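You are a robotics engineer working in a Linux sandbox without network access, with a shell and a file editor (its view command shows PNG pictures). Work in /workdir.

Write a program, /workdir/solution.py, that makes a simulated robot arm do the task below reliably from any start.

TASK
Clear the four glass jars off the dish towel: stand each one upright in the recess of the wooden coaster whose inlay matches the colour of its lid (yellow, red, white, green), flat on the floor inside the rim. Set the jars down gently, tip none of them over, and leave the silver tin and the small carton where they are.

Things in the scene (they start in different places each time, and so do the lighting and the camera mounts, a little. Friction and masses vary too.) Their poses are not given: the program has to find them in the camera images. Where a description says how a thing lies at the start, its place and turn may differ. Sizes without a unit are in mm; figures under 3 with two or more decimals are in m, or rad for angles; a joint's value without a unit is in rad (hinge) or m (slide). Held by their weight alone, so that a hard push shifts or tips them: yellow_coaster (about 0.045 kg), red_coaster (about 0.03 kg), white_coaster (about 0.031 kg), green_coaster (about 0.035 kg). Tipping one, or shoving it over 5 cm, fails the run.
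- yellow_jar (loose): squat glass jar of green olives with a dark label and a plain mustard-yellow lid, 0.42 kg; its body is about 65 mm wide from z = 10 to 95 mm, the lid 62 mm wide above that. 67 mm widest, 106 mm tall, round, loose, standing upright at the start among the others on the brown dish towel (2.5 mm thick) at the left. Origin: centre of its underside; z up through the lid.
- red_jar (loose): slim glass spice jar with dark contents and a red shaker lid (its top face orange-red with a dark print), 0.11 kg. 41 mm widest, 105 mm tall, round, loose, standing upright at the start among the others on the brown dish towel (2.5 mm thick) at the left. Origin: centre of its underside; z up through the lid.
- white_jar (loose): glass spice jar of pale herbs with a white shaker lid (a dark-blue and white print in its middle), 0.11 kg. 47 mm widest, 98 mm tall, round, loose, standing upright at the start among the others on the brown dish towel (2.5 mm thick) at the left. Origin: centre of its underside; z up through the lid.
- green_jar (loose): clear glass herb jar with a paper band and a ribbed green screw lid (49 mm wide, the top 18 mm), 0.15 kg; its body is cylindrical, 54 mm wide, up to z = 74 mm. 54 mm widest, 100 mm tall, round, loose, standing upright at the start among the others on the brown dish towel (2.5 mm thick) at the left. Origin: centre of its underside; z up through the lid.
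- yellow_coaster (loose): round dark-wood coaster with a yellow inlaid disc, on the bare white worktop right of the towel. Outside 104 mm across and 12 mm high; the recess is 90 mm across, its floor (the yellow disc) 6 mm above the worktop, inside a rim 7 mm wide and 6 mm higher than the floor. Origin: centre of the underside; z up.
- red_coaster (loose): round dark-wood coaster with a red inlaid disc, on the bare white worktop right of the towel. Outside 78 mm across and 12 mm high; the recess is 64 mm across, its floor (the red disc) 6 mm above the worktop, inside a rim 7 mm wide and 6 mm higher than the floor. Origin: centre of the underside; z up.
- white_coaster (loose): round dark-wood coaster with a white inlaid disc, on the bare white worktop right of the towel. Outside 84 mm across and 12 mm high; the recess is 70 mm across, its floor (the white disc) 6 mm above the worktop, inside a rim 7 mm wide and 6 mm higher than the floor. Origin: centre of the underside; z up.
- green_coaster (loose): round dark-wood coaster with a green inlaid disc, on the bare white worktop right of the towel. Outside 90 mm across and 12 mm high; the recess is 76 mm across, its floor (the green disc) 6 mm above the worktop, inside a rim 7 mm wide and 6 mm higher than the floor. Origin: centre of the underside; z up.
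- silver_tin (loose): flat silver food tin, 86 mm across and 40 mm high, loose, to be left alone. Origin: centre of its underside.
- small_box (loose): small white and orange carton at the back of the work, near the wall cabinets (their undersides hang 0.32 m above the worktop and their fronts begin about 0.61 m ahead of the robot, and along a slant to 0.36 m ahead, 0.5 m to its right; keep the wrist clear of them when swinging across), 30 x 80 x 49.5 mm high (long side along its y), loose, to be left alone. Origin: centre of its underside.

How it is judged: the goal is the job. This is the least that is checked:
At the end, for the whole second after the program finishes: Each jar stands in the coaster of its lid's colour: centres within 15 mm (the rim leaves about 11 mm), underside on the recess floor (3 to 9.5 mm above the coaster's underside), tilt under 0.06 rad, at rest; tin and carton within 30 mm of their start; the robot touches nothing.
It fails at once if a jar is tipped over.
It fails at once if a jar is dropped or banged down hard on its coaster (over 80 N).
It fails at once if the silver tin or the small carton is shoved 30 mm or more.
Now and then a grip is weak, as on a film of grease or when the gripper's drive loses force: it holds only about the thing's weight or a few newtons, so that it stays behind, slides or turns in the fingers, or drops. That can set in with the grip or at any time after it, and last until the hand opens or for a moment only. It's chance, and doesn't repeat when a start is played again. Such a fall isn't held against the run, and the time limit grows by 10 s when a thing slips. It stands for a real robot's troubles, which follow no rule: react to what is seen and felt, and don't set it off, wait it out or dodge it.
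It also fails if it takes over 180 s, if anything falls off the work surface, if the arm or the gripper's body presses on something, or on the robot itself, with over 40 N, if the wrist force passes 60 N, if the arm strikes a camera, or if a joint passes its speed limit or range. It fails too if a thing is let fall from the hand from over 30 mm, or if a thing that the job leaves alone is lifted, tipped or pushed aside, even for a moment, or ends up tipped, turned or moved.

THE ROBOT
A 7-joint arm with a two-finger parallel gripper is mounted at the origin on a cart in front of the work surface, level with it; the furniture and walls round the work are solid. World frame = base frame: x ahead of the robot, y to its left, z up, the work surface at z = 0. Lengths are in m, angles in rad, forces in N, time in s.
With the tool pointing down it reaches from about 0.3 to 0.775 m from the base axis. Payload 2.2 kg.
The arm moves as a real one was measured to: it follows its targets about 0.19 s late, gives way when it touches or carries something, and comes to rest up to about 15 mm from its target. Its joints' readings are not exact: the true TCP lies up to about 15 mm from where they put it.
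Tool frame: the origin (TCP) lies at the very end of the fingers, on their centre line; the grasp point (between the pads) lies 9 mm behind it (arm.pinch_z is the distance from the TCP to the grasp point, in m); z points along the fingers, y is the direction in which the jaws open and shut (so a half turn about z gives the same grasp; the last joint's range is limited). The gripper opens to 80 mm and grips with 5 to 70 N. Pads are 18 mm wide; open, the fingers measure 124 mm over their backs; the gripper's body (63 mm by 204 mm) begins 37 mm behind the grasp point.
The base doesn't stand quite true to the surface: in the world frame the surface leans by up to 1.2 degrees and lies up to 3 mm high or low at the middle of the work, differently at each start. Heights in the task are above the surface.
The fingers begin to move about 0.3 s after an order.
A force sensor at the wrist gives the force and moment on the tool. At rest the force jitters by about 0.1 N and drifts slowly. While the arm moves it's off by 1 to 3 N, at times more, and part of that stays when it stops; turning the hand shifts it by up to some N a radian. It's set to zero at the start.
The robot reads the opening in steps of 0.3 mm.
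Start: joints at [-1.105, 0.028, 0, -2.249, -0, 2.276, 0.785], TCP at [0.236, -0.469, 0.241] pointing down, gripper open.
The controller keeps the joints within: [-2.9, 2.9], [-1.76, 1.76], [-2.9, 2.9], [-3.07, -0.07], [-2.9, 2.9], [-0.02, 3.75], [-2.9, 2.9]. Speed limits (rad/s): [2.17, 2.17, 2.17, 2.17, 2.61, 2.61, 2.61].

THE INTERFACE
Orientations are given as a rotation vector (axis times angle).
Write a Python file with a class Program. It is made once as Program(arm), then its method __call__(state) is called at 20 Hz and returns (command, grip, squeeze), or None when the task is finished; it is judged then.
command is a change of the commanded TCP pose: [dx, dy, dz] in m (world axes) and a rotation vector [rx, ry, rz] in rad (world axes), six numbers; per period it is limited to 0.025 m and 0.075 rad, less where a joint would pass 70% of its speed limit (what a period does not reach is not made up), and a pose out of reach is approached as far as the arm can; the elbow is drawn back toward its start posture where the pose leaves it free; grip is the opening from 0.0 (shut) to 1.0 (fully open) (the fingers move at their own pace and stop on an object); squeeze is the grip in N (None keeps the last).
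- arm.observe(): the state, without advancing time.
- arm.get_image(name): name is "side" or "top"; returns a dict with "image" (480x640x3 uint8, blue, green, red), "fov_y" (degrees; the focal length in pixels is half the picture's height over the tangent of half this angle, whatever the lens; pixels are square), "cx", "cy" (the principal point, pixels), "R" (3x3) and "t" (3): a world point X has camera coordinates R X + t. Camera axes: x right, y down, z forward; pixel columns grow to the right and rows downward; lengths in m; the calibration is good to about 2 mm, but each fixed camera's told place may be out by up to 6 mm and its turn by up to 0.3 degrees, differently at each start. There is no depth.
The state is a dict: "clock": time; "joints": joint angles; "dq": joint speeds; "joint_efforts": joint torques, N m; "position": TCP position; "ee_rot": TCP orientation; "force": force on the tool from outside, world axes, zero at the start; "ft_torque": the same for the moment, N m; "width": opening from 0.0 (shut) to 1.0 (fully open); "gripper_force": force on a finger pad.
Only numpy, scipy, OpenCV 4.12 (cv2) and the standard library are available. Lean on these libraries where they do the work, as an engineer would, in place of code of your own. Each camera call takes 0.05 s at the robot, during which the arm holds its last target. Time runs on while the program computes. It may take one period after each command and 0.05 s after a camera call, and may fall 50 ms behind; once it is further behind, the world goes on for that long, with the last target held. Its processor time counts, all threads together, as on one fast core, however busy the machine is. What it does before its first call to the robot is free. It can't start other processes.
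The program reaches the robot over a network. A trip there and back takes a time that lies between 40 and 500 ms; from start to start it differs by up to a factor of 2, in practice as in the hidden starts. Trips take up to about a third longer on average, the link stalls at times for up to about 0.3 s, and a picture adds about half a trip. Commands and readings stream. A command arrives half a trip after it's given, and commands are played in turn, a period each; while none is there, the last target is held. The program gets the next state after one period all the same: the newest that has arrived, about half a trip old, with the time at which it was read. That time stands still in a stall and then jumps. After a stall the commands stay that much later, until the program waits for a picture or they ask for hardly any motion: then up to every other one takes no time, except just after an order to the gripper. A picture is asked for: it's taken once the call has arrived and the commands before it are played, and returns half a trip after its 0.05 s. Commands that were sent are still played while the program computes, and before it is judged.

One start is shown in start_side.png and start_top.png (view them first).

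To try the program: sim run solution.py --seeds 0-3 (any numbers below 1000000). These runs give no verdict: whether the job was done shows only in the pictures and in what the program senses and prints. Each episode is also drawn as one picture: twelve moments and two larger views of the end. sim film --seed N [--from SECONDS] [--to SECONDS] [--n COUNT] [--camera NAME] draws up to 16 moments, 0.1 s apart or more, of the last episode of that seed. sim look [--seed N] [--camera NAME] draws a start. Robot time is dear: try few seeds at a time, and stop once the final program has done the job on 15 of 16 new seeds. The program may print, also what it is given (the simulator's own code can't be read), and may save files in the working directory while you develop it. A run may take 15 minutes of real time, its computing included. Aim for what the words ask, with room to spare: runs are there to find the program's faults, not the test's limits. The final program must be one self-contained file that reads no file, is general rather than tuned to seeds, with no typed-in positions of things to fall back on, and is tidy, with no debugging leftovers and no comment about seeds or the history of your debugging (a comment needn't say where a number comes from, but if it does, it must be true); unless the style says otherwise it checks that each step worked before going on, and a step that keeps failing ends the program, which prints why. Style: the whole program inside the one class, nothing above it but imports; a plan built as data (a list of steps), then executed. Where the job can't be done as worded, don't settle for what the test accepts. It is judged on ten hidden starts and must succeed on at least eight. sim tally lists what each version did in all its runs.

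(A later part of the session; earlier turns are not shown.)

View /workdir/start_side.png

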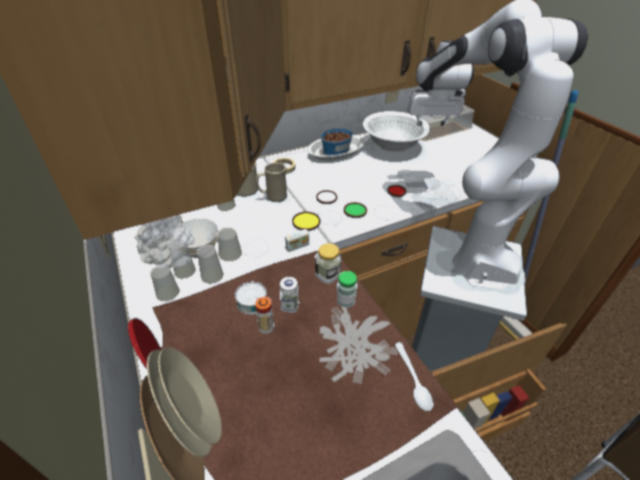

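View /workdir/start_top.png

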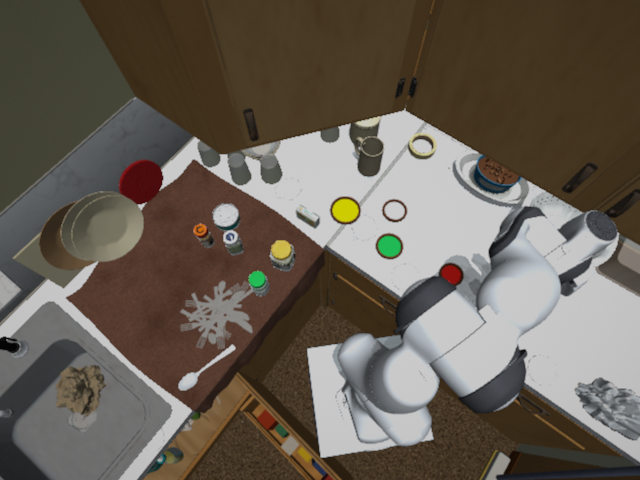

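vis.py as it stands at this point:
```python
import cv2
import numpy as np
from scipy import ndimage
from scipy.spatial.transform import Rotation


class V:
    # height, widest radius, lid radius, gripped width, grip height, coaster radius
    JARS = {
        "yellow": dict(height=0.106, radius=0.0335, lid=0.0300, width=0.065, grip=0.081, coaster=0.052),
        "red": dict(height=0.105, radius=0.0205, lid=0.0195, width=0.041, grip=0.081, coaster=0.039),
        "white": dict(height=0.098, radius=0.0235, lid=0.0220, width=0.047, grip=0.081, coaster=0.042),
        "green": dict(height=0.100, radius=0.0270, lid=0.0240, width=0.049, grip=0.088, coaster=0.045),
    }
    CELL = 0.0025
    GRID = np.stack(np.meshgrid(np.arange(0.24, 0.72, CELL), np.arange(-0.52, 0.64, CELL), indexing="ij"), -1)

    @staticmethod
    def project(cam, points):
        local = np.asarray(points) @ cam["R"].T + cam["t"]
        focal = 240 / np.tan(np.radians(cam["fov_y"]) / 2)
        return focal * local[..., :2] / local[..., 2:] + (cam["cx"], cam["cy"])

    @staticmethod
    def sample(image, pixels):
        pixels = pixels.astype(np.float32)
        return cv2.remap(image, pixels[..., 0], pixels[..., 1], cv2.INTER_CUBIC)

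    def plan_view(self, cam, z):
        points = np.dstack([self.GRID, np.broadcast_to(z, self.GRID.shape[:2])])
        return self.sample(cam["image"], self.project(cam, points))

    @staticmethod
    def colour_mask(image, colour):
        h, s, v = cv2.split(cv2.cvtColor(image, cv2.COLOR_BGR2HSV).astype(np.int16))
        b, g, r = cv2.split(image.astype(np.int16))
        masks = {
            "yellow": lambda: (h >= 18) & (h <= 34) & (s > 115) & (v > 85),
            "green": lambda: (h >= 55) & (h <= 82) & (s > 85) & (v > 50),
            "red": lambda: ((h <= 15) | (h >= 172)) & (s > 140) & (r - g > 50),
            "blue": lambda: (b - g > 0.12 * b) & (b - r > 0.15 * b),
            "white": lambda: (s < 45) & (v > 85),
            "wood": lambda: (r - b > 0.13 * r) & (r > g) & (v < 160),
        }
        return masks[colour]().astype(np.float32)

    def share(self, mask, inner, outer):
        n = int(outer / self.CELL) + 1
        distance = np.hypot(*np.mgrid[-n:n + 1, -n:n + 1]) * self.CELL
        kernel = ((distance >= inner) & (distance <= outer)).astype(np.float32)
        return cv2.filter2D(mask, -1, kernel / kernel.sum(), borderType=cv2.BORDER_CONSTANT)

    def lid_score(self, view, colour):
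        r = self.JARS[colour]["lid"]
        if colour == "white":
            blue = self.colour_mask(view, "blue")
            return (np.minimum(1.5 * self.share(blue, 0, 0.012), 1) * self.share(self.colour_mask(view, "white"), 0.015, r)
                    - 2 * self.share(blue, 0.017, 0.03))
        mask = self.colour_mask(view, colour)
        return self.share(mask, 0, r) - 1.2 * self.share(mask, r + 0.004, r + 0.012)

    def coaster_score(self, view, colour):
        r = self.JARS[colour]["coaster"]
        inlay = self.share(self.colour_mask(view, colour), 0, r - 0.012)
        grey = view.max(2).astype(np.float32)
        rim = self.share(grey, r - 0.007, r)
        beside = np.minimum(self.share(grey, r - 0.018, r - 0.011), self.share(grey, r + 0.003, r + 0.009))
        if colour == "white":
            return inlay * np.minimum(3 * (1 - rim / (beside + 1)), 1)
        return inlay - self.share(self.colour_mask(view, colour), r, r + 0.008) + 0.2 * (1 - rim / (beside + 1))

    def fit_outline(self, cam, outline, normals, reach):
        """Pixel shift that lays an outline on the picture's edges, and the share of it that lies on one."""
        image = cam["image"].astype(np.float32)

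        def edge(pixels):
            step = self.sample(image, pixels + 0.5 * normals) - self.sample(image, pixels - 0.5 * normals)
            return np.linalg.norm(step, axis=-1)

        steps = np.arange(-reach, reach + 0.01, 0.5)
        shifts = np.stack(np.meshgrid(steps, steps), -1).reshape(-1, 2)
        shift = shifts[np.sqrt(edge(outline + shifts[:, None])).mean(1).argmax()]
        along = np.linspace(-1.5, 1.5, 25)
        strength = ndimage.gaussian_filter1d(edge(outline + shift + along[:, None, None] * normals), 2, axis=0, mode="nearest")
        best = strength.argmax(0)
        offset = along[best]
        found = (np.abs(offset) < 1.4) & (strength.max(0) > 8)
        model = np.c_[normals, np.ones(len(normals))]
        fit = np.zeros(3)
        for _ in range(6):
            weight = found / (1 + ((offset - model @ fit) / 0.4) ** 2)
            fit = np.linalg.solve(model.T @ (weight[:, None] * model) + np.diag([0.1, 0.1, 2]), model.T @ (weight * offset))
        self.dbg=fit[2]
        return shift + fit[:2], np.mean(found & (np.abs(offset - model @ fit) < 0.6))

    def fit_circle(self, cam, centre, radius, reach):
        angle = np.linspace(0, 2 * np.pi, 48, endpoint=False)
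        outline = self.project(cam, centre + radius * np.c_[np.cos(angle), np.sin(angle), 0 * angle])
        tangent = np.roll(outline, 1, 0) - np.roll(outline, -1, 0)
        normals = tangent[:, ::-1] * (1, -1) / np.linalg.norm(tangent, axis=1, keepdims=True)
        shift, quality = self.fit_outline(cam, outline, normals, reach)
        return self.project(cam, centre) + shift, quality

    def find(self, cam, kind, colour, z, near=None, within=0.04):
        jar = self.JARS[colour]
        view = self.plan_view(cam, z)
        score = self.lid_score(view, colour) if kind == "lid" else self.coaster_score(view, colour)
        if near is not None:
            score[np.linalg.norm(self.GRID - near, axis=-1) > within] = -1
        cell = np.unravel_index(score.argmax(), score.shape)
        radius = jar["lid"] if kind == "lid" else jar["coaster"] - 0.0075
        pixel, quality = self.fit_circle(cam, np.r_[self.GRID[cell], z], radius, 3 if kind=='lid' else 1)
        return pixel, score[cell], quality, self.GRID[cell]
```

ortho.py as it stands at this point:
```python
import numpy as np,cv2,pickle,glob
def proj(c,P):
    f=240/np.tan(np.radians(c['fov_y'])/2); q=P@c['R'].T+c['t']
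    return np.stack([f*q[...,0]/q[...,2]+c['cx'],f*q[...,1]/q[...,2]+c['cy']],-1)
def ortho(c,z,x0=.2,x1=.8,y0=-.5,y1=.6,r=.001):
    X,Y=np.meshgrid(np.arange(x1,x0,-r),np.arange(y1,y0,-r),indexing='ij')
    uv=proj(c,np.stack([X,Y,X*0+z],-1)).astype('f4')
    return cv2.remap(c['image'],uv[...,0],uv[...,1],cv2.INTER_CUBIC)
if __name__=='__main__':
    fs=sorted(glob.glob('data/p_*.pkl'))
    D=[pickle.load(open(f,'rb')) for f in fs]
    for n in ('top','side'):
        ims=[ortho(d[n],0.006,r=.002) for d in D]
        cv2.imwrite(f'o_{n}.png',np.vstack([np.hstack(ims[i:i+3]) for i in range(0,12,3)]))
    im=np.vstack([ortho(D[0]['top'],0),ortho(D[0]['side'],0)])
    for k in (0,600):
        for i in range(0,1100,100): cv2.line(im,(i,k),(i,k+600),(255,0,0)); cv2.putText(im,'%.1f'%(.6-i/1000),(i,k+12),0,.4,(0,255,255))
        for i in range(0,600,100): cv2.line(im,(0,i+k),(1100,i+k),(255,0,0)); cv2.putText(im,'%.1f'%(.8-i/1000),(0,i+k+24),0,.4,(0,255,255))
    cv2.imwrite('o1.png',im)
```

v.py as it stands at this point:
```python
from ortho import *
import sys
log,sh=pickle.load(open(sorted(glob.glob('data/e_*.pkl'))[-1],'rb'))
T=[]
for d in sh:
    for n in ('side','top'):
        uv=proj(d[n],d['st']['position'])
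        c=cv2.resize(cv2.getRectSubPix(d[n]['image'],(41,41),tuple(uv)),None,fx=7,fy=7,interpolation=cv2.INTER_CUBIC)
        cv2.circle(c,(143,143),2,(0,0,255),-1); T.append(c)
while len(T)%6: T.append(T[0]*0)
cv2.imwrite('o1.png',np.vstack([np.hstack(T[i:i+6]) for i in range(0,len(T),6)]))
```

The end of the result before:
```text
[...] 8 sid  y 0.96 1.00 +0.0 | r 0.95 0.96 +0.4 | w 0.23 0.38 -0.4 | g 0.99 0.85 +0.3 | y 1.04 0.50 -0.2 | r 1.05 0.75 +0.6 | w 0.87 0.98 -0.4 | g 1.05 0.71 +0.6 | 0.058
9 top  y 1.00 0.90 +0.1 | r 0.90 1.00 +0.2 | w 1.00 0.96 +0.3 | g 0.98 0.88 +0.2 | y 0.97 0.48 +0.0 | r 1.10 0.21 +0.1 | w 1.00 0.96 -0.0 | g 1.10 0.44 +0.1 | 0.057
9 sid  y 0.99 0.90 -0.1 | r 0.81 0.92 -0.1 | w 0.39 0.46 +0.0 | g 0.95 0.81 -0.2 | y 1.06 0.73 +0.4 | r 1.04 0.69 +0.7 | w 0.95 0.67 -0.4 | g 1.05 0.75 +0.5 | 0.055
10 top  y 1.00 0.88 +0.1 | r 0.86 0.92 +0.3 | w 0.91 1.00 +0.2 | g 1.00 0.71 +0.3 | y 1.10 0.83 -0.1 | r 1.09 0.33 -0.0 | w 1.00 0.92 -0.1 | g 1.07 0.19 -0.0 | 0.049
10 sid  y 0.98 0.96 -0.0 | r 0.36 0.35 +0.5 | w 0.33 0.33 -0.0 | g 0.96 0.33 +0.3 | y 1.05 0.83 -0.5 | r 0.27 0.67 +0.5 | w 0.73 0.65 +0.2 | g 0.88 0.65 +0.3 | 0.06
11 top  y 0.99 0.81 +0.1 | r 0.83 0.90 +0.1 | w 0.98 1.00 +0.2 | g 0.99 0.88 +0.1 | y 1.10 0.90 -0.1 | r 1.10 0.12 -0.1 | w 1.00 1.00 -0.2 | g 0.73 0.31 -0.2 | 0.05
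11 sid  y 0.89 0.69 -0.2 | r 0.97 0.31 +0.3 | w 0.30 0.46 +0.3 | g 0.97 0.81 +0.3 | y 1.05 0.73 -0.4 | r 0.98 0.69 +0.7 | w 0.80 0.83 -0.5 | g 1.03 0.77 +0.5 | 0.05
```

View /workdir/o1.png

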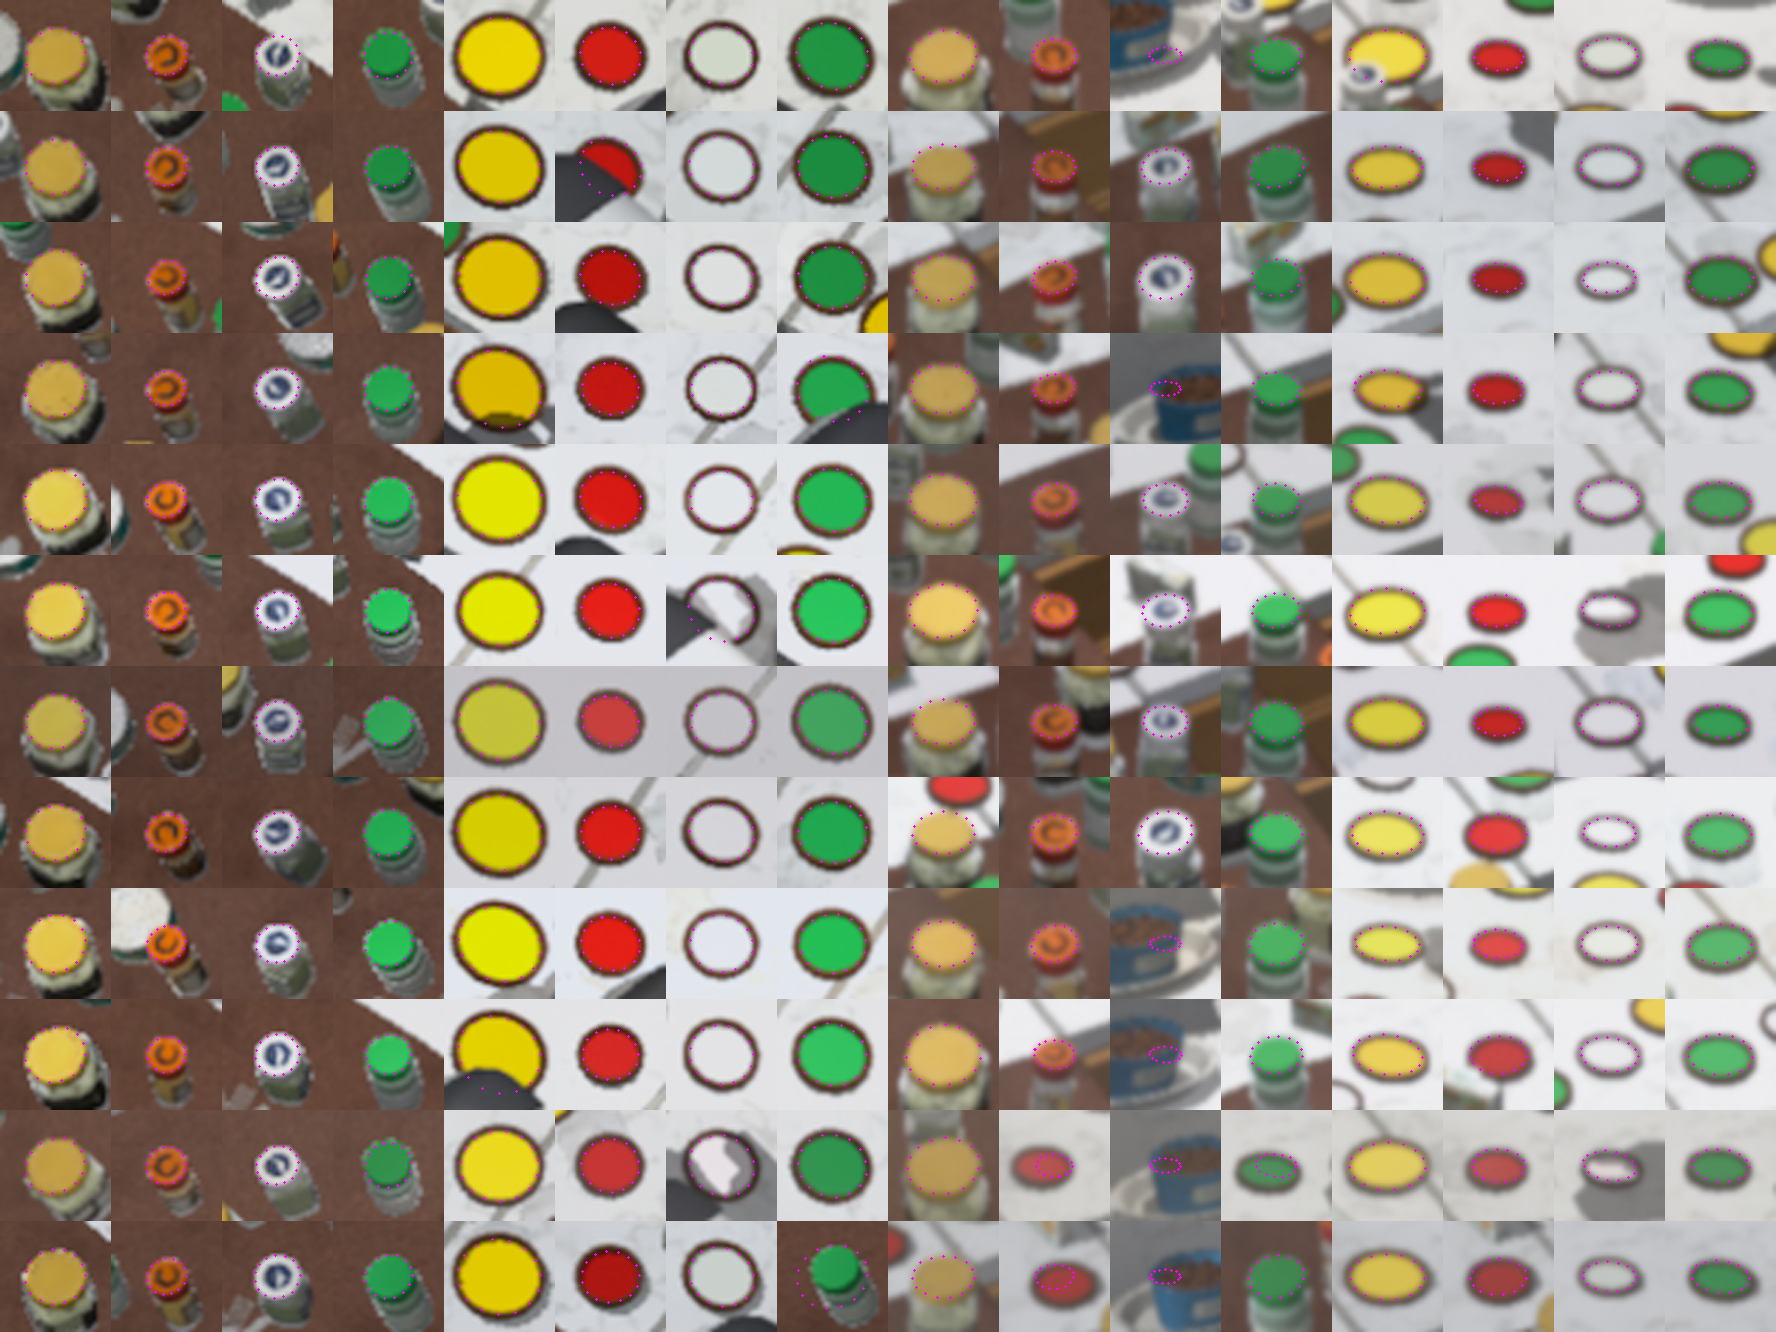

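```bash
cd /workdir; python3 - <<'E'
s=open('vis.py').read()
s=s[:s.index('    def fit_outline')]
s=s.replace('(s > 140) & (r - g > 50)','(s > 115) & (r - g > 55)').replace('(b - g > 0.12 * b) & (b - r > 0.15 * b)','(b - g > 0.09 * b) & (b - r > 0.12 * b)')
s=s.replace('''            "wood": lambda: (r - b > 0.13 * r) & (r > g) & (v < 160),\n''','')
s+='''    def fit_outline(self, cam, outline, reach, dark):
        """Pixel shift that lays an outline on the picture's edges, and the share of it that lies on one."""
        image = cam["image"].astype(np.float32)
        tangent = np.roll(outline, 1, 0) - np.roll(outline, -1, 0)
        normals = tangent[:, ::-1] * (1, -1) / np.linalg.norm(tangent, axis=1, keepdims=True)
        normals *= np.sign(np.sum(normals * (outline - outline.mean(0))))

        def edge(pixels):
            step = self.sample(image, pixels + 0.5 * normals) - self.sample(image, pixels - 0.5 * normals)
            size = np.linalg.norm(step, axis=-1)
            return size * (step @ (1, 1, 2) > 0) if dark else size

        steps = np.arange(-reach, reach + 0.01, 0.5)
        shifts = np.stack(np.meshgrid(steps, steps), -1).reshape(-1, 2)
        shift = shifts[np.sqrt(edge(outline + shifts[:, None])).mean(1).argmax()]
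        along = np.linspace(-1.5, 1.5, 25)
        strength = edge(outline + shift + along[:, None, None] * normals)
        strength = ndimage.gaussian_filter1d(strength, 2, axis=0, mode="nearest")
        offset = along[strength.argmax(0)]
        found = (np.abs(offset) < 1.4) & (strength.max(0) > 8)
        model = np.c_[normals, np.ones(len(normals))]
        fit = np.zeros(3)
        for _ in range(6):
            weight = found / (1 + ((offset - model @ fit) / 0.4) ** 2)
            fit = np.linalg.solve(model.T @ (weight[:, None] * model) + np.diag([0.1, 0.1, 2]), model.T @ (weight * offset))
        self.dbg=fit[2]; self.ol=outline+shift+fit[:2]
        return shift + fit[:2], np.mean(found & (np.abs(offset - model @ fit) < 0.6))

    def find(self, cam, kind, colour, z, near=None, within=0.035):
        jar = self.JARS[colour]
        view = self.plan_view(cam, z)
        score = self.lid_score(view, colour) if kind == "lid" else self.coaster_score(view, colour)
        if near is not None:
            score[np.linalg.norm(self.GRID - near, axis=-1) > within] = -1
        cell = np.unravel_index(score.argmax(), score.shape)
        centre = np.r_[self.GRID[cell], z]
        angle = np.linspace(0, 2 * np.pi, 48, endpoint=False)
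        outward = np.c_[np.cos(angle), np.sin(angle), 0 * angle]
        outline = centre + jar[kind] * outward
        if kind == "coaster":
            outline[:, 2] += 0.006 * np.sign(outward @ (centre + cam["R"].T @ cam["t"]))
        shift, quality = self.fit_outline(cam, self.project(cam, outline), 3, kind == "coaster")
        return self.project(cam, centre) + shift, score[cell], quality, self.GRID[cell]

    PAD=(0.0087,0.0075,0.0088)
    def find_pads(self, cam, centre, turn, reach):
        corners = np.stack(np.meshgrid(*[(-h, h) for h in self.PAD]), -1).reshape(-1, 3)
        hull = cv2.convexHull(self.project(cam, centre + corners @ turn.T).astype(np.float32))[:, 0]
        hull = np.vstack([hull, hull[:1]])
        length = np.r_[0, np.linalg.norm(np.diff(hull, axis=0), axis=1).cumsum()]
        outline = interp1d(length, hull, axis=0)(np.linspace(0, length[-1], 40, endpoint=False))
        pixel = self.project(cam, centre)
        steps = np.arange(-reach, reach + 0.01, 0.5)
        shifts = np.stack(np.meshgrid(steps, steps), -1).reshape(-1, 2)
        image = cam["image"].astype(np.float32)
        def tone(scale):
            c = self.sample(image, pixel + scale * (outline - pixel) + shifts[:, None])
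            return np.log(np.minimum(c.max(-1) + 2 * np.ptp(c, axis=-1), 150) + 10)
        score = tone(1.4).mean(1) - (tone(0.25).mean(1) + tone(0.6).mean(1)) / 2
        coarse = shifts[score.argmax()]
        shift, quality = self.fit_outline(cam, outline + coarse, 1, True)
        return pixel + coarse + shift, score.max(), quality

    DH = [(0, 0.333, 0), (0, 0, -1), (0, 0.316, 1), (0.0825, 0, 1), (-0.0825, 0.384, -1), (0, 0, 1), (0.088, 0.2192, 1)]
    def kinematics(self, joints):
        joints = np.atleast_2d(joints) - [0, 0, 0, 0, 0, 0, np.pi / 4]
        place, turn = np.zeros((len(joints), 3)), np.eye(3)
        for (a, d, quarter), angle in zip(self.DH, joints.T):
            link = Rotation.from_euler("XZ", np.c_[np.full_like(angle, quarter * np.pi / 2), angle]).as_matrix()
            place = place + turn[..., 0] * a
            turn = turn @ link
            place = place + turn[..., 2] * d
        return place, turn
'''
s=s.replace('from scipy import ndimage','from scipy import ndimage\nfrom scipy.interpolate import interp1d')
open('vis.py','w').write(s)
E
cat > t2.py <<'E'
from ortho import *
from vis import *
import sys
from scipy.optimize import least_squares
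v=V()
def crop(cam,px,n=29,k=5):
    im=cv2.resize(cv2.getRectSubPix(cam['image'],(n,n),tuple(px)),None,fx=k,fy=k,interpolation=cv2.INTER_CUBIC)
    for p in (v.ol-px)*k+n*k/2-.5: cv2.circle(im,tuple(np.round(p).astype(int)),0,(255,0,255),-1)
    return im
def things(d,T):
    O=[]
    for k,(kind,c) in enumerate([(k,c) for k in('lid','coaster') for c in V.JARS]):
        z=V.JARS[c]['height']+.0025 if kind=='lid' else .006
        near=None
        for n in (('top','side') if kind=='lid' else ('side','top')):
            px,s,q,near=v.find(d[n],kind,c,z,near); T.append(crop(d[n],px))
            O.append((k,int(n=='top'),z,px,s,q,near,v.dbg))
    return O
def solve(d,O,H,touch=None):
    cams=[d['side'],d['top']]
    xy0=np.array([o[6] for o in O if o[1]==(o[0]<4)])
    O=[o for o in O if o[5]>.6]
    sig=np.r_[[.0035]*3,[.003]*3,[.0035]*3,[.003]*3,[.006]*7,.002,.012,.012,[1]*16]
    def res(u):
        x=u*sig;C=[]
        for i,c in enumerate(cams):
            R=Rotation.from_rotvec(x[6*i+3:6*i+6]).as_matrix()@c['R']; C.append(dict(c,R=R,t=-R@(-c['R'].T@c['t']+x[6*i:6*i+3])))
        xy=xy0+x[22:].reshape(-1,2); zs=lambda p:x[19]+(p-[.5,0.05])@x[20:22]
        r=[v.project(C[o[1]],np.r_[xy[o[0]]-o[2]*x[20:22],zs(xy[o[0]])+o[2]])-o[3] for o in O]
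        if H:
            p,t=v.kinematics(np.array([h[1] for h in H])+x[12:19]);p=p-.0088*t[...,2]
            r+=[v.project(C[h[0]],pp)-h[2] for h,pp in zip(H,p)]
        if touch is not None:
            p,t=v.kinematics(touch+x[12:19]); res.tz=p[0,2]-zs(p[0,:2])
        return np.r_[np.ravel(r)/.35,u]
    f=least_squares(res,np.zeros(38),x_scale='jac'); res(f.x)
    return f.x*sig,f.fun[:-38].reshape(-1,2)*.35,O,getattr(res,'tz',0)
np.set_printoptions(precision=2,suppress=True,linewidth=170)
if __name__=='__main__':
    D=[pickle.load(open(f,'rb')) for f in sorted(glob.glob('data/p_*.pkl'))]
    R={}
    for d in D:
        O=things(d,[]); print(' '.join('%.2f/%.2f'%(o[4],o[5]) for o in O))
        x,r,O,_=solve(d,O,[])
        for o,e in zip(O,r): R.setdefault(o[:2],[]).append(np.r_[e,o[7]])
    for k in sorted(R): print(k,len(R[k]),np.mean(R[k],0),np.std(R[k],0))
    log,sh=pickle.load(open(sorted(glob.glob('data/e_*.pkl'))[-1],'rb'))
    T=[];O=things(sh[0],T);H=[]
    for i,d in enumerate(sh[1:]):
        p,t=v.kinematics(d['st']['joints']);p,t=p[0],t[0]
        for k,n in enumerate(('side','top')):
            if n=='top' and i>8: continue
            px,s,q=v.find_pads(d[n],p-.0088*t[:,2],t,9);T.append(crop(d[n],px));H.append((k,d['st']['joints'],px,s,q,v.dbg,i))
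    x,r,O,tz=solve(sh[0],O,H,sh[-1]['st']['joints'])
    print(x[:22]*1000,tz); print(r[:len(O)].T)
    for h,e in zip(H,r[len(O):]): print(h[6],h[0],np.array(h[3:6]),e)
    while len(T)%10:T.append(T[0]*0)
    cv2.imwrite('o1.png',np.vstack([np.hstack(T[i:i+10]) for i in range(0,len(T),10)]))
E
python3 t2.py
```

View /workdir/o1.png

```text
1.00/0.79 0.97/0.81 0.85/0.83 0.89/0.96 0.93/0.73 0.31/0.69 1.00/0.67 0.92/0.85 0.94/0.92 1.11/0.98 1.07/1.00 1.11/1.00 1.00/1.00 1.00/1.00 1.05/1.00 1.10/0.98
0.99/0.83 0.96/0.79 0.82/0.83 0.78/1.00 1.00/1.00 0.74/0.98 0.98/0.85 0.94/0.79 1.07/1.00 1.11/1.00 1.05/0.98 0.65/0.56 1.00/1.00 1.00/1.00 1.05/0.92 1.08/0.94
1.00/0.73 0.96/0.85 0.84/0.96 0.84/0.85 1.00/1.00 0.85/0.96 0.99/0.81 0.93/0.56 1.07/0.98 1.10/0.85 1.04/0.83 1.10/0.81 0.91/1.00 1.00/0.96 1.04/0.77 1.08/0.92
1.00/0.88 0.97/0.90 0.82/0.85 0.87/0.88 1.00/1.00 0.78/0.98 1.00/0.85 0.84/0.88 1.05/0.96 1.10/1.00 1.06/1.00 1.09/1.00 0.96/1.00 1.00/1.00 1.06/1.00 0.97/0.71
1.00/0.77 0.99/1.00 0.87/0.94 0.88/1.00 1.00/0.98 0.80/0.90 1.00/0.77 0.95/0.83 1.06/1.00 1.10/1.00 1.05/0.98 1.10/1.00 0.94/1.00 1.00/1.00 1.04/1.00 1.08/1.00
1.00/0.92 0.98/0.96 0.91/0.98 0.90/1.00 1.00/1.00 1.00/0.92 1.00/0.65 0.98/0.75 1.07/1.00 1.10/1.00 1.07/0.96 1.10/1.00 0.95/0.96 0.94/0.65 1.06/0.94 1.09/1.00
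1.00/0.96 0.97/0.73 0.82/0.98 0.85/0.96 1.00/1.00 1.00/1.00 1.00/0.88 0.90/0.92 1.07/1.00 1.09/1.00 1.06/1.00 1.09/1.00 1.00/1.00 1.00/1.00 1.05/1.00 1.08/1.00
0.99/0.98 0.93/0.75 0.88/0.83 0.97/1.00 1.00/1.00 1.00/1.00 1.00/0.96 0.92/0.96 1.06/1.00 1.11/1.00 1.07/1.00 1.10/1.00 0.84/1.00 1.00/1.00 1.05/1.00 1.09/1.00
1.00/0.85 0.96/1.00 0.92/0.98 0.95/0.96 1.00/0.96 0.26/0.88 1.00/0.83 0.99/0.85 1.04/1.00 1.10/1.00 1.05/1.00 1.10/1.00 0.84/1.00 1.00/1.00 1.05/1.00 1.09/0.98
1.00/0.90 0.99/0.90 0.89/1.00 0.90/0.92 1.00/0.96 0.65/1.00 0.98/0.88 0.95/0.81 1.06/1.00 0.97/0.71 1.05/0.77 1.10/1.00 0.96/1.00 1.00/1.00 1.05/1.00 1.10/0.98
1.00/0.88 0.98/0.96 0.83/0.92 0.36/0.98 1.00/1.00 0.09/1.00 1.00/0.71 0.68/0.73 1.05/1.00 1.09/0.98 1.03/0.94 1.09/1.00 0.73/1.00 1.00/0.85 0.88/1.00 1.08/0.98
0.99/0.81 0.89/0.69 0.81/0.90 0.60/0.96 1.00/1.00 0.48/0.79 0.99/0.88 0.97/0.81 1.05/0.94 1.10/0.90 1.05/0.90 1.10/0.92 0.77/0.94 1.00/0.94 1.02/0.94 0.02/0.21
(0, 0) 12 [-0.1   0.09 -0.02] [0.07 0.12 0.13]
(0, 1) 12 [0.13 0.08 0.09] [0.09 0.09 0.04]
(1, 0) 12 [-0.05 -0.02  0.26] [0.1  0.11 0.17]
(1, 1) 12 [0.01 0.05 0.21] [0.09 0.12 0.07]
(2, 0) 12 [-0.   -0.03  0.37] [0.04 0.07 0.07]
(2, 1) 12 [-0.01  0.01  0.25] [0.04 0.06 0.1 ]
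(3, 0) 11 [ 0.1  -0.14  0.12] [0.22 0.14 0.16]
(3, 1) 12 [-0.13 -0.05  0.2 ] [0.12 0.23 0.07]
(4, 0) 12 [ 0.03  0.02 -0.47] [0.05 0.07 0.15]
(4, 1) 12 [-0.01 -0.03 -0.44] [0.05 0.04 0.1 ]
(5, 0) 12 [ 0.01 -0.02 -0.62] [0.06 0.07 0.12]
(5, 1) 11 [-0.01 -0.   -0.44] [0.05 0.06 0.09]
(6, 0) 12 [ 0.01  0.09 -0.38] [0.08 0.08 0.1 ]
(6, 1) 12 [ 0.04 -0.04 -0.47] [0.05 0.07 0.08]
(7, 0) 12 [ 0.03 -0.02 -0.61] [0.06 0.05 0.12]
(7, 1) 11 [-0.03 -0.03 -0.41] [0.04 0.05 0.09]
[  2.55  -9.72  -0.75   0.15  -0.55   2.02  -2.44   5.39  -3.03   2.33  -0.52   2.47   1.24  10.49   6.64  -2.15   7.37 -11.25  -0.     2.82  -5.45  18.12] -0.001402872254403698
[[ 0.09 -0.2   0.05  0.15  0.02 -0.03  0.09 -0.15  0.05 -0.02 -0.    0.13  0.08  0.05 -0.04]
 [ 0.22 -0.   -0.2   0.16  0.03  0.01  0.19 -0.02  0.   -0.04  0.    0.24 -0.17 -0.04 -0.04]]
0 0 [ 0.44  0.95 -0.08] [ 0.48 -0.15]
0 1 [0.72 0.7  0.09] [0.45 0.33]
1 0 [0.39 0.88 0.06] [ 0.18 -0.16]
1 1 [0.72 0.78 0.12] [-0.44 -0.07]
2 0 [ 0.4   0.95 -0.11] [-0.38  0.15]
2 1 [0.76 0.7  0.03] [ 0.59 -0.14]
3 0 [ 0.42  0.72 -0.05] [-0.95  0.75]
3 1 [ 0.78  0.7  -0.02] [-0.21 -0.27]
4 0 [ 0.48  0.93 -0.04] [-0.5   0.43]
4 1 [ 0.83  0.78 -0.01] [0.21 0.08]
5 0 [0.51 0.68 0.08] [-0.53  1.15]
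5 1 [0.82 0.8  0.39] [-1.85  0.39]
6 0 [0.44 0.5  0.3 ] [ 0.88 -0.85]
6 1 [0.89 0.72 0.17] [ 0.86 -0.03]
7 0 [0.44 0.55 0.12] [ 0.85 -1.31]
7 1 [0.9  0.72 0.3 ] [ 0.75 -0.21]
8 0 [0.43 0.6  0.19] [-0.09  0.12]
8 1 [0.86 0.95 0.24] [-0.73  0.01]
9 0 [ 0.82  0.7  -0.04] [-0.61 -0.13]
10 0 [ 0.83  0.57 -0.01] [-0.07  0.69]
11 0 [ 0.81  0.35 -0.66] [ 0.21 -0.42]
12 0 [ 0.66  0.62 -0.06] [ 0.36 -0.53]
13 0 [ 0.62  0.85 -0.12] [0.19 0.02]
14 0 [ 0.64  0.8  -0.13] [-0.02 -0.01]
```

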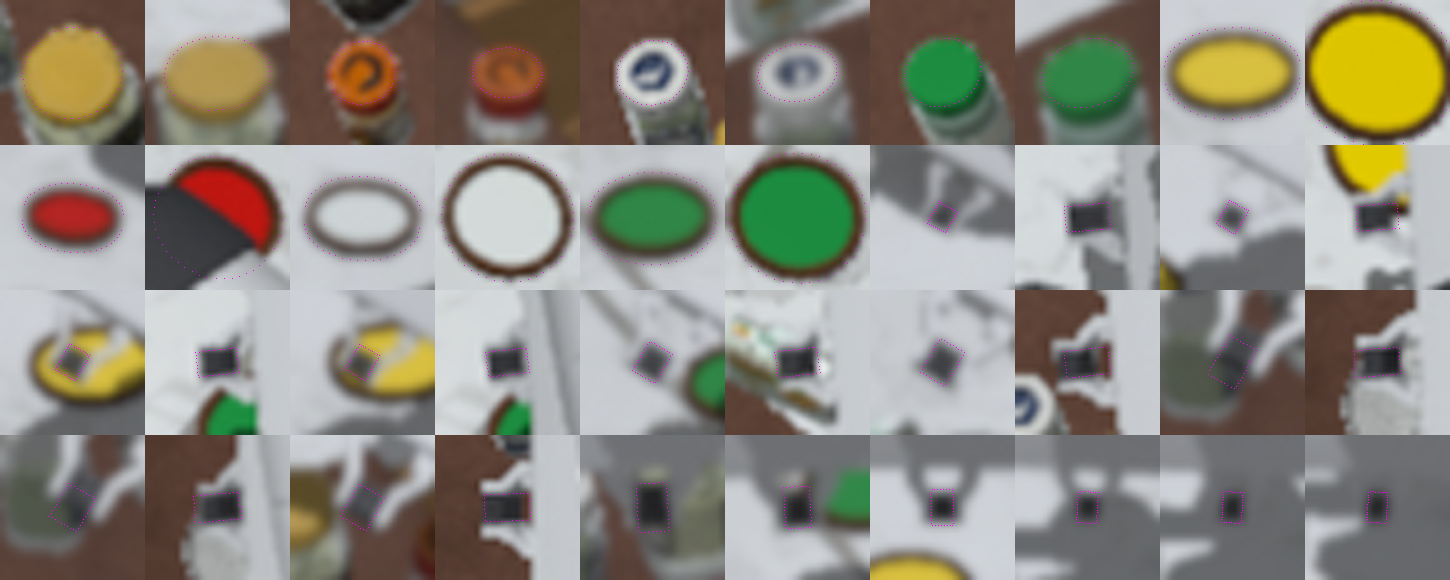

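```bash
cd /workdir; cat > t3.py <<'E'
from t2 import *
d=pickle.load(open(sorted(glob.glob('data/p_*.pkl'))[1],'rb')); cams=[d['side'],d['top']]
Ro=Rotation
def ori(yaw): return (Ro.from_euler('z',yaw)*Ro.from_euler('x',np.pi)).as_matrix()
def show(p,tilt):
    C=[-c['R'].T@c['t']-p for c in cams]
    y=np.cross(C[0],C[1]); y/=np.linalg.norm(y)
    z=Ro.from_rotvec(y*tilt).apply(-C[1]/np.linalg.norm(C[1])); y=-y
    return np.c_[np.cross(y,z),y,z]
def ik(p,R):
    q0=np.array([np.arctan2(p[1],p[0]),.2,0,-2.3,0,2.5,.785])
    def f(q):
        a,t=v.kinematics(q); return np.r_[a[0]-p,.3*Ro.from_matrix(t[0]@R.T).as_rotvec(),.01*(q[2]-.1)]
    return least_squares(f,q0).x
obj=np.array([[.55,.45,.1],[.4,.35,.1],[.5,.3,.1],[.45,.2,.1],[.55,0,0],[.45,-.1,0],[.5,-.25,0],[.35,-.33,0]])
sig=np.r_[[.0035]*3,[.003]*3,[.0035]*3,[.003]*3,[.006]*7,.002,.012,.012,[1]*16]
G=[ik(np.r_[o[:2],.075],ori(np.arctan2(o[1],o[0])+a)) for o in obj[[0,1,3,4,7]] for a in(-1,1)]
def jac(f):
    f0=f(np.zeros(38)); return np.array([(f(np.eye(38)[i]*1e-4*sig)-f0)/1e-4 for i in range(38)]).T
def an(H,touch=[]):
    def f(x):
        C=[]
        for i,c in enumerate(cams):
            R=Ro.from_rotvec(x[6*i+3:6*i+6]).as_matrix()@c['R']; C.append(dict(c,R=R,t=-R@(-c['R'].T@c['t']+x[6*i:6*i+3])))
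        xy=obj[:,:2]+x[22:].reshape(-1,2);P=np.c_[xy,obj[:,2]+x[19]+(xy-[.5,.05])@x[20:22]]
        r=[v.project(c,P).ravel()/.25 for c in C]
        for q,ks in H:
            for k in ks: r.append(v.project(C[k],v.kinematics(q+x[12:19])[0][0])/.45)
        for q in touch:
            p=v.kinematics(q+x[12:19])[0][0]; r.append([(p[2]-x[19]-(p[:2]-[.5,.05])@x[20:22])/.001])
        return np.concatenate(r)
    def g(x):
        xy=(obj[:,:2]+x[22:].reshape(-1,2))[[0,0,1,1,3,3,4,4,7,7]]
        return (v.kinematics(np.array(G)+x[12:19])[0]-np.c_[xy,x[19]+(xy-[.5,.05])@x[20:22]]).ravel()
    J=jac(f);K=jac(g);S=K@np.linalg.inv(J.T@J+np.eye(38))@K.T
    print((np.sqrt(np.diag(S)).reshape(5,2,3).max(1)*1000).ravel().round(1))
B=lambda *p:(ik(np.array(p),show(np.array(p),.85)),(0,1))
S=lambda *p,yaw=-1.2:(ik(np.array(p),ori(yaw)),(0,))
b=[B(.42,-.22,.15),B(.5,0,.16),B(.48,.22,.21),B(.44,.40,.2)]
an([]);an(b);an(b[:3]);an(b+[S(.45,.35,.17)]);an(b+[S(.45,.35,.17),S(.45,-.2,.1)]);an(b+[S(.45,.35,.17),S(.45,.35,.17,yaw=1.9),S(.45,-.2,.1)])
an(b+[S(.45,.35,.17),S(.45,-.2,.1)],[G[2]]);an(b+[S(.45,.35,.17),S(.45,-.2,.1)],[G[2],G[8]])
an([b[0],b[2]]+[S(.45,.35,.17),S(.45,-.2,.1)]);an([S(.45,.35,.17),S(.5,.2,.17),S(.45,-.2,.1)],[G[2],G[8]])
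print([x[0].round(2) for x in b])
E
python3 t3.py
```

```text
[5.9 6.3 5.6 5.6 5.8 4.4 5.4 5.9 4.1 5.6 6.6 4.4 5.8 6.3 4.6]
[1.5 2.3 2.3 1.2 2.3 1.8 1.3 2.  1.6 1.6 1.8 1.8 1.7 1.9 2.2]
[1.8 2.5 2.7 1.5 2.5 2.1 1.4 2.2 1.8 1.6 1.9 1.9 1.8 1.9 2.3]
[1.3 1.8 2.1 0.9 1.8 1.7 1.  1.6 1.4 1.3 1.6 1.6 1.6 1.8 2.2]
[1.2 1.8 2.  0.9 1.7 1.6 0.9 1.5 1.3 1.2 1.5 1.5 1.4 1.8 2. ]
[1.2 1.7 2.  0.9 1.6 1.6 0.8 1.5 1.3 1.1 1.5 1.5 1.4 1.8 2. ]
[1.2 1.5 1.5 0.9 1.4 0.9 0.9 1.3 0.8 1.2 1.4 1.4 1.4 1.8 2. ]
[1.2 1.5 1.4 0.9 1.4 0.8 0.9 1.3 0.7 1.1 1.3 1.2 1.3 1.5 0.9]
[1.4 2.  2.5 1.1 2.  2.  1.  1.8 1.6 1.2 1.7 1.8 1.5 2.  2.1]
[1.5 1.8 1.7 1.2 1.8 0.9 1.1 1.7 0.8 1.4 1.9 1.4 2.  2.6 0.9]
[array([-0.79,  0.15,  0.1 , -2.4 ,  0.94,  2.23,  0.9 ]), array([-0.31,  0.14,  0.1 , -2.45,  1.34,  2.31,  0.92]), array([ 0.17,  0.03,  0.1 , -2.49,  1.71,  2.38,  1.  ]), array([ 0.53,  0.2 ,  0.1 , -2.33,  2.13,  2.45,  0.9 ])]
```

```bash
cd /workdir; python3 -c "import matplotlib; print(matplotlib.__version__)"; cat > t4.py <<'E'
from t2 import *
log,sh=pickle.load(open(sorted(glob.glob('data/e_*.pkl'))[0],'rb'))
def plot(series,fn,W=1800,H=200):
    out=[]
    for name,t,Y,lim in series:
        im=np.full((H,W,3),255,'u1'); cv2.line(im,(0,H//2),(W,H//2),(200,200,200)); cv2.line(im,(0,0),(W,0),(0,0,0))
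        cv2.putText(im,'%s +-%g  t %.1f..%.1f'%(name,lim,t[0],t[-1]),(5,15),0,.5,(0,0,0))
        for y,c in zip(np.array(Y).T,[(0,0,255),(0,160,0),(255,0,0),(0,0,0),(255,0,255),(0,160,200),(160,160,0)]):
            cv2.polylines(im,[np.c_[(t-t[0])/(t[-1]-t[0])*W,np.clip(H/2-y/lim*H/2,0,H-1)].astype('i4')],False,c)
        out.append(im)
    cv2.imwrite(fn,np.vstack(out))
if __name__=='__main__':
    t=np.array([l[0]['clock'] for l in log]);P=np.array([l[0]['position'] for l in log]);C=np.array([l[1] for l in log])
    for k in range(4,14): print(k,np.abs(P[k:]-C[:-k]).mean(0)*1000)
    k=7
    print(np.diff(t)[:80])
    plot([('v',t[1:],np.diff(C,axis=0)*20,.3),('err',t[k:],(P[k:]-C[:-k])*1000,15),('F',t,[l[0]['force'] for l in log],4),('dq',t,[l[0]['dq'] for l in log],.5),('w',t,[[l[0]['width'],l[0]['gripper_force']/30] for l in log],1.2)],'o1.png')
E
python3 t4.py
```

View /workdir/o1.png

```text
4 [4.75 7.59 4.43]
5 [4.37 6.67 4.11]
6 [3.98 5.74 3.79]
7 [3.6  4.81 3.49]
8 [3.22 3.88 3.21]
9 [2.84 2.94 2.93]
10 [2.59 2.21 2.67]
11 [2.59 2.46 2.52]
12 [2.84 3.02 2.62]
13 [3.14 3.67 2.8 ]
[0.76 0.04 0.03 0.05 0.08 0.05 0.06 0.03 0.05 0.03 0.07 0.04 0.03 0.08 0.02 0.04 0.05 0.07 0.07 0.05 0.05 0.03 0.04 0.07 0.06 0.04 0.05 0.07 0.02 0.05 0.08 0.02 0.05
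 0.07 0.05 0.05 0.05 0.02 0.05 0.08 0.04 0.08 0.02 0.04 0.09 0.06 0.02 0.05 0.08 0.04 0.03 0.05 0.06 0.06 0.06 0.05 0.91 0.05 0.08 0.06 0.04 0.05 0.05 0.06 0.05 0.05
 0.01 0.05 0.09 0.05 0.05 0.04 0.05 0.03 0.06 0.05 0.02 0.08 0.07 0.04]
Traceback (most recent call last):
  File "<string>", line 1, in <module>
    import matplotlib; print(matplotlib.__version__)
    ^^^^^^^^^^^^^^^^^
ModuleNotFoundError: No module named 'matplotlib'
```

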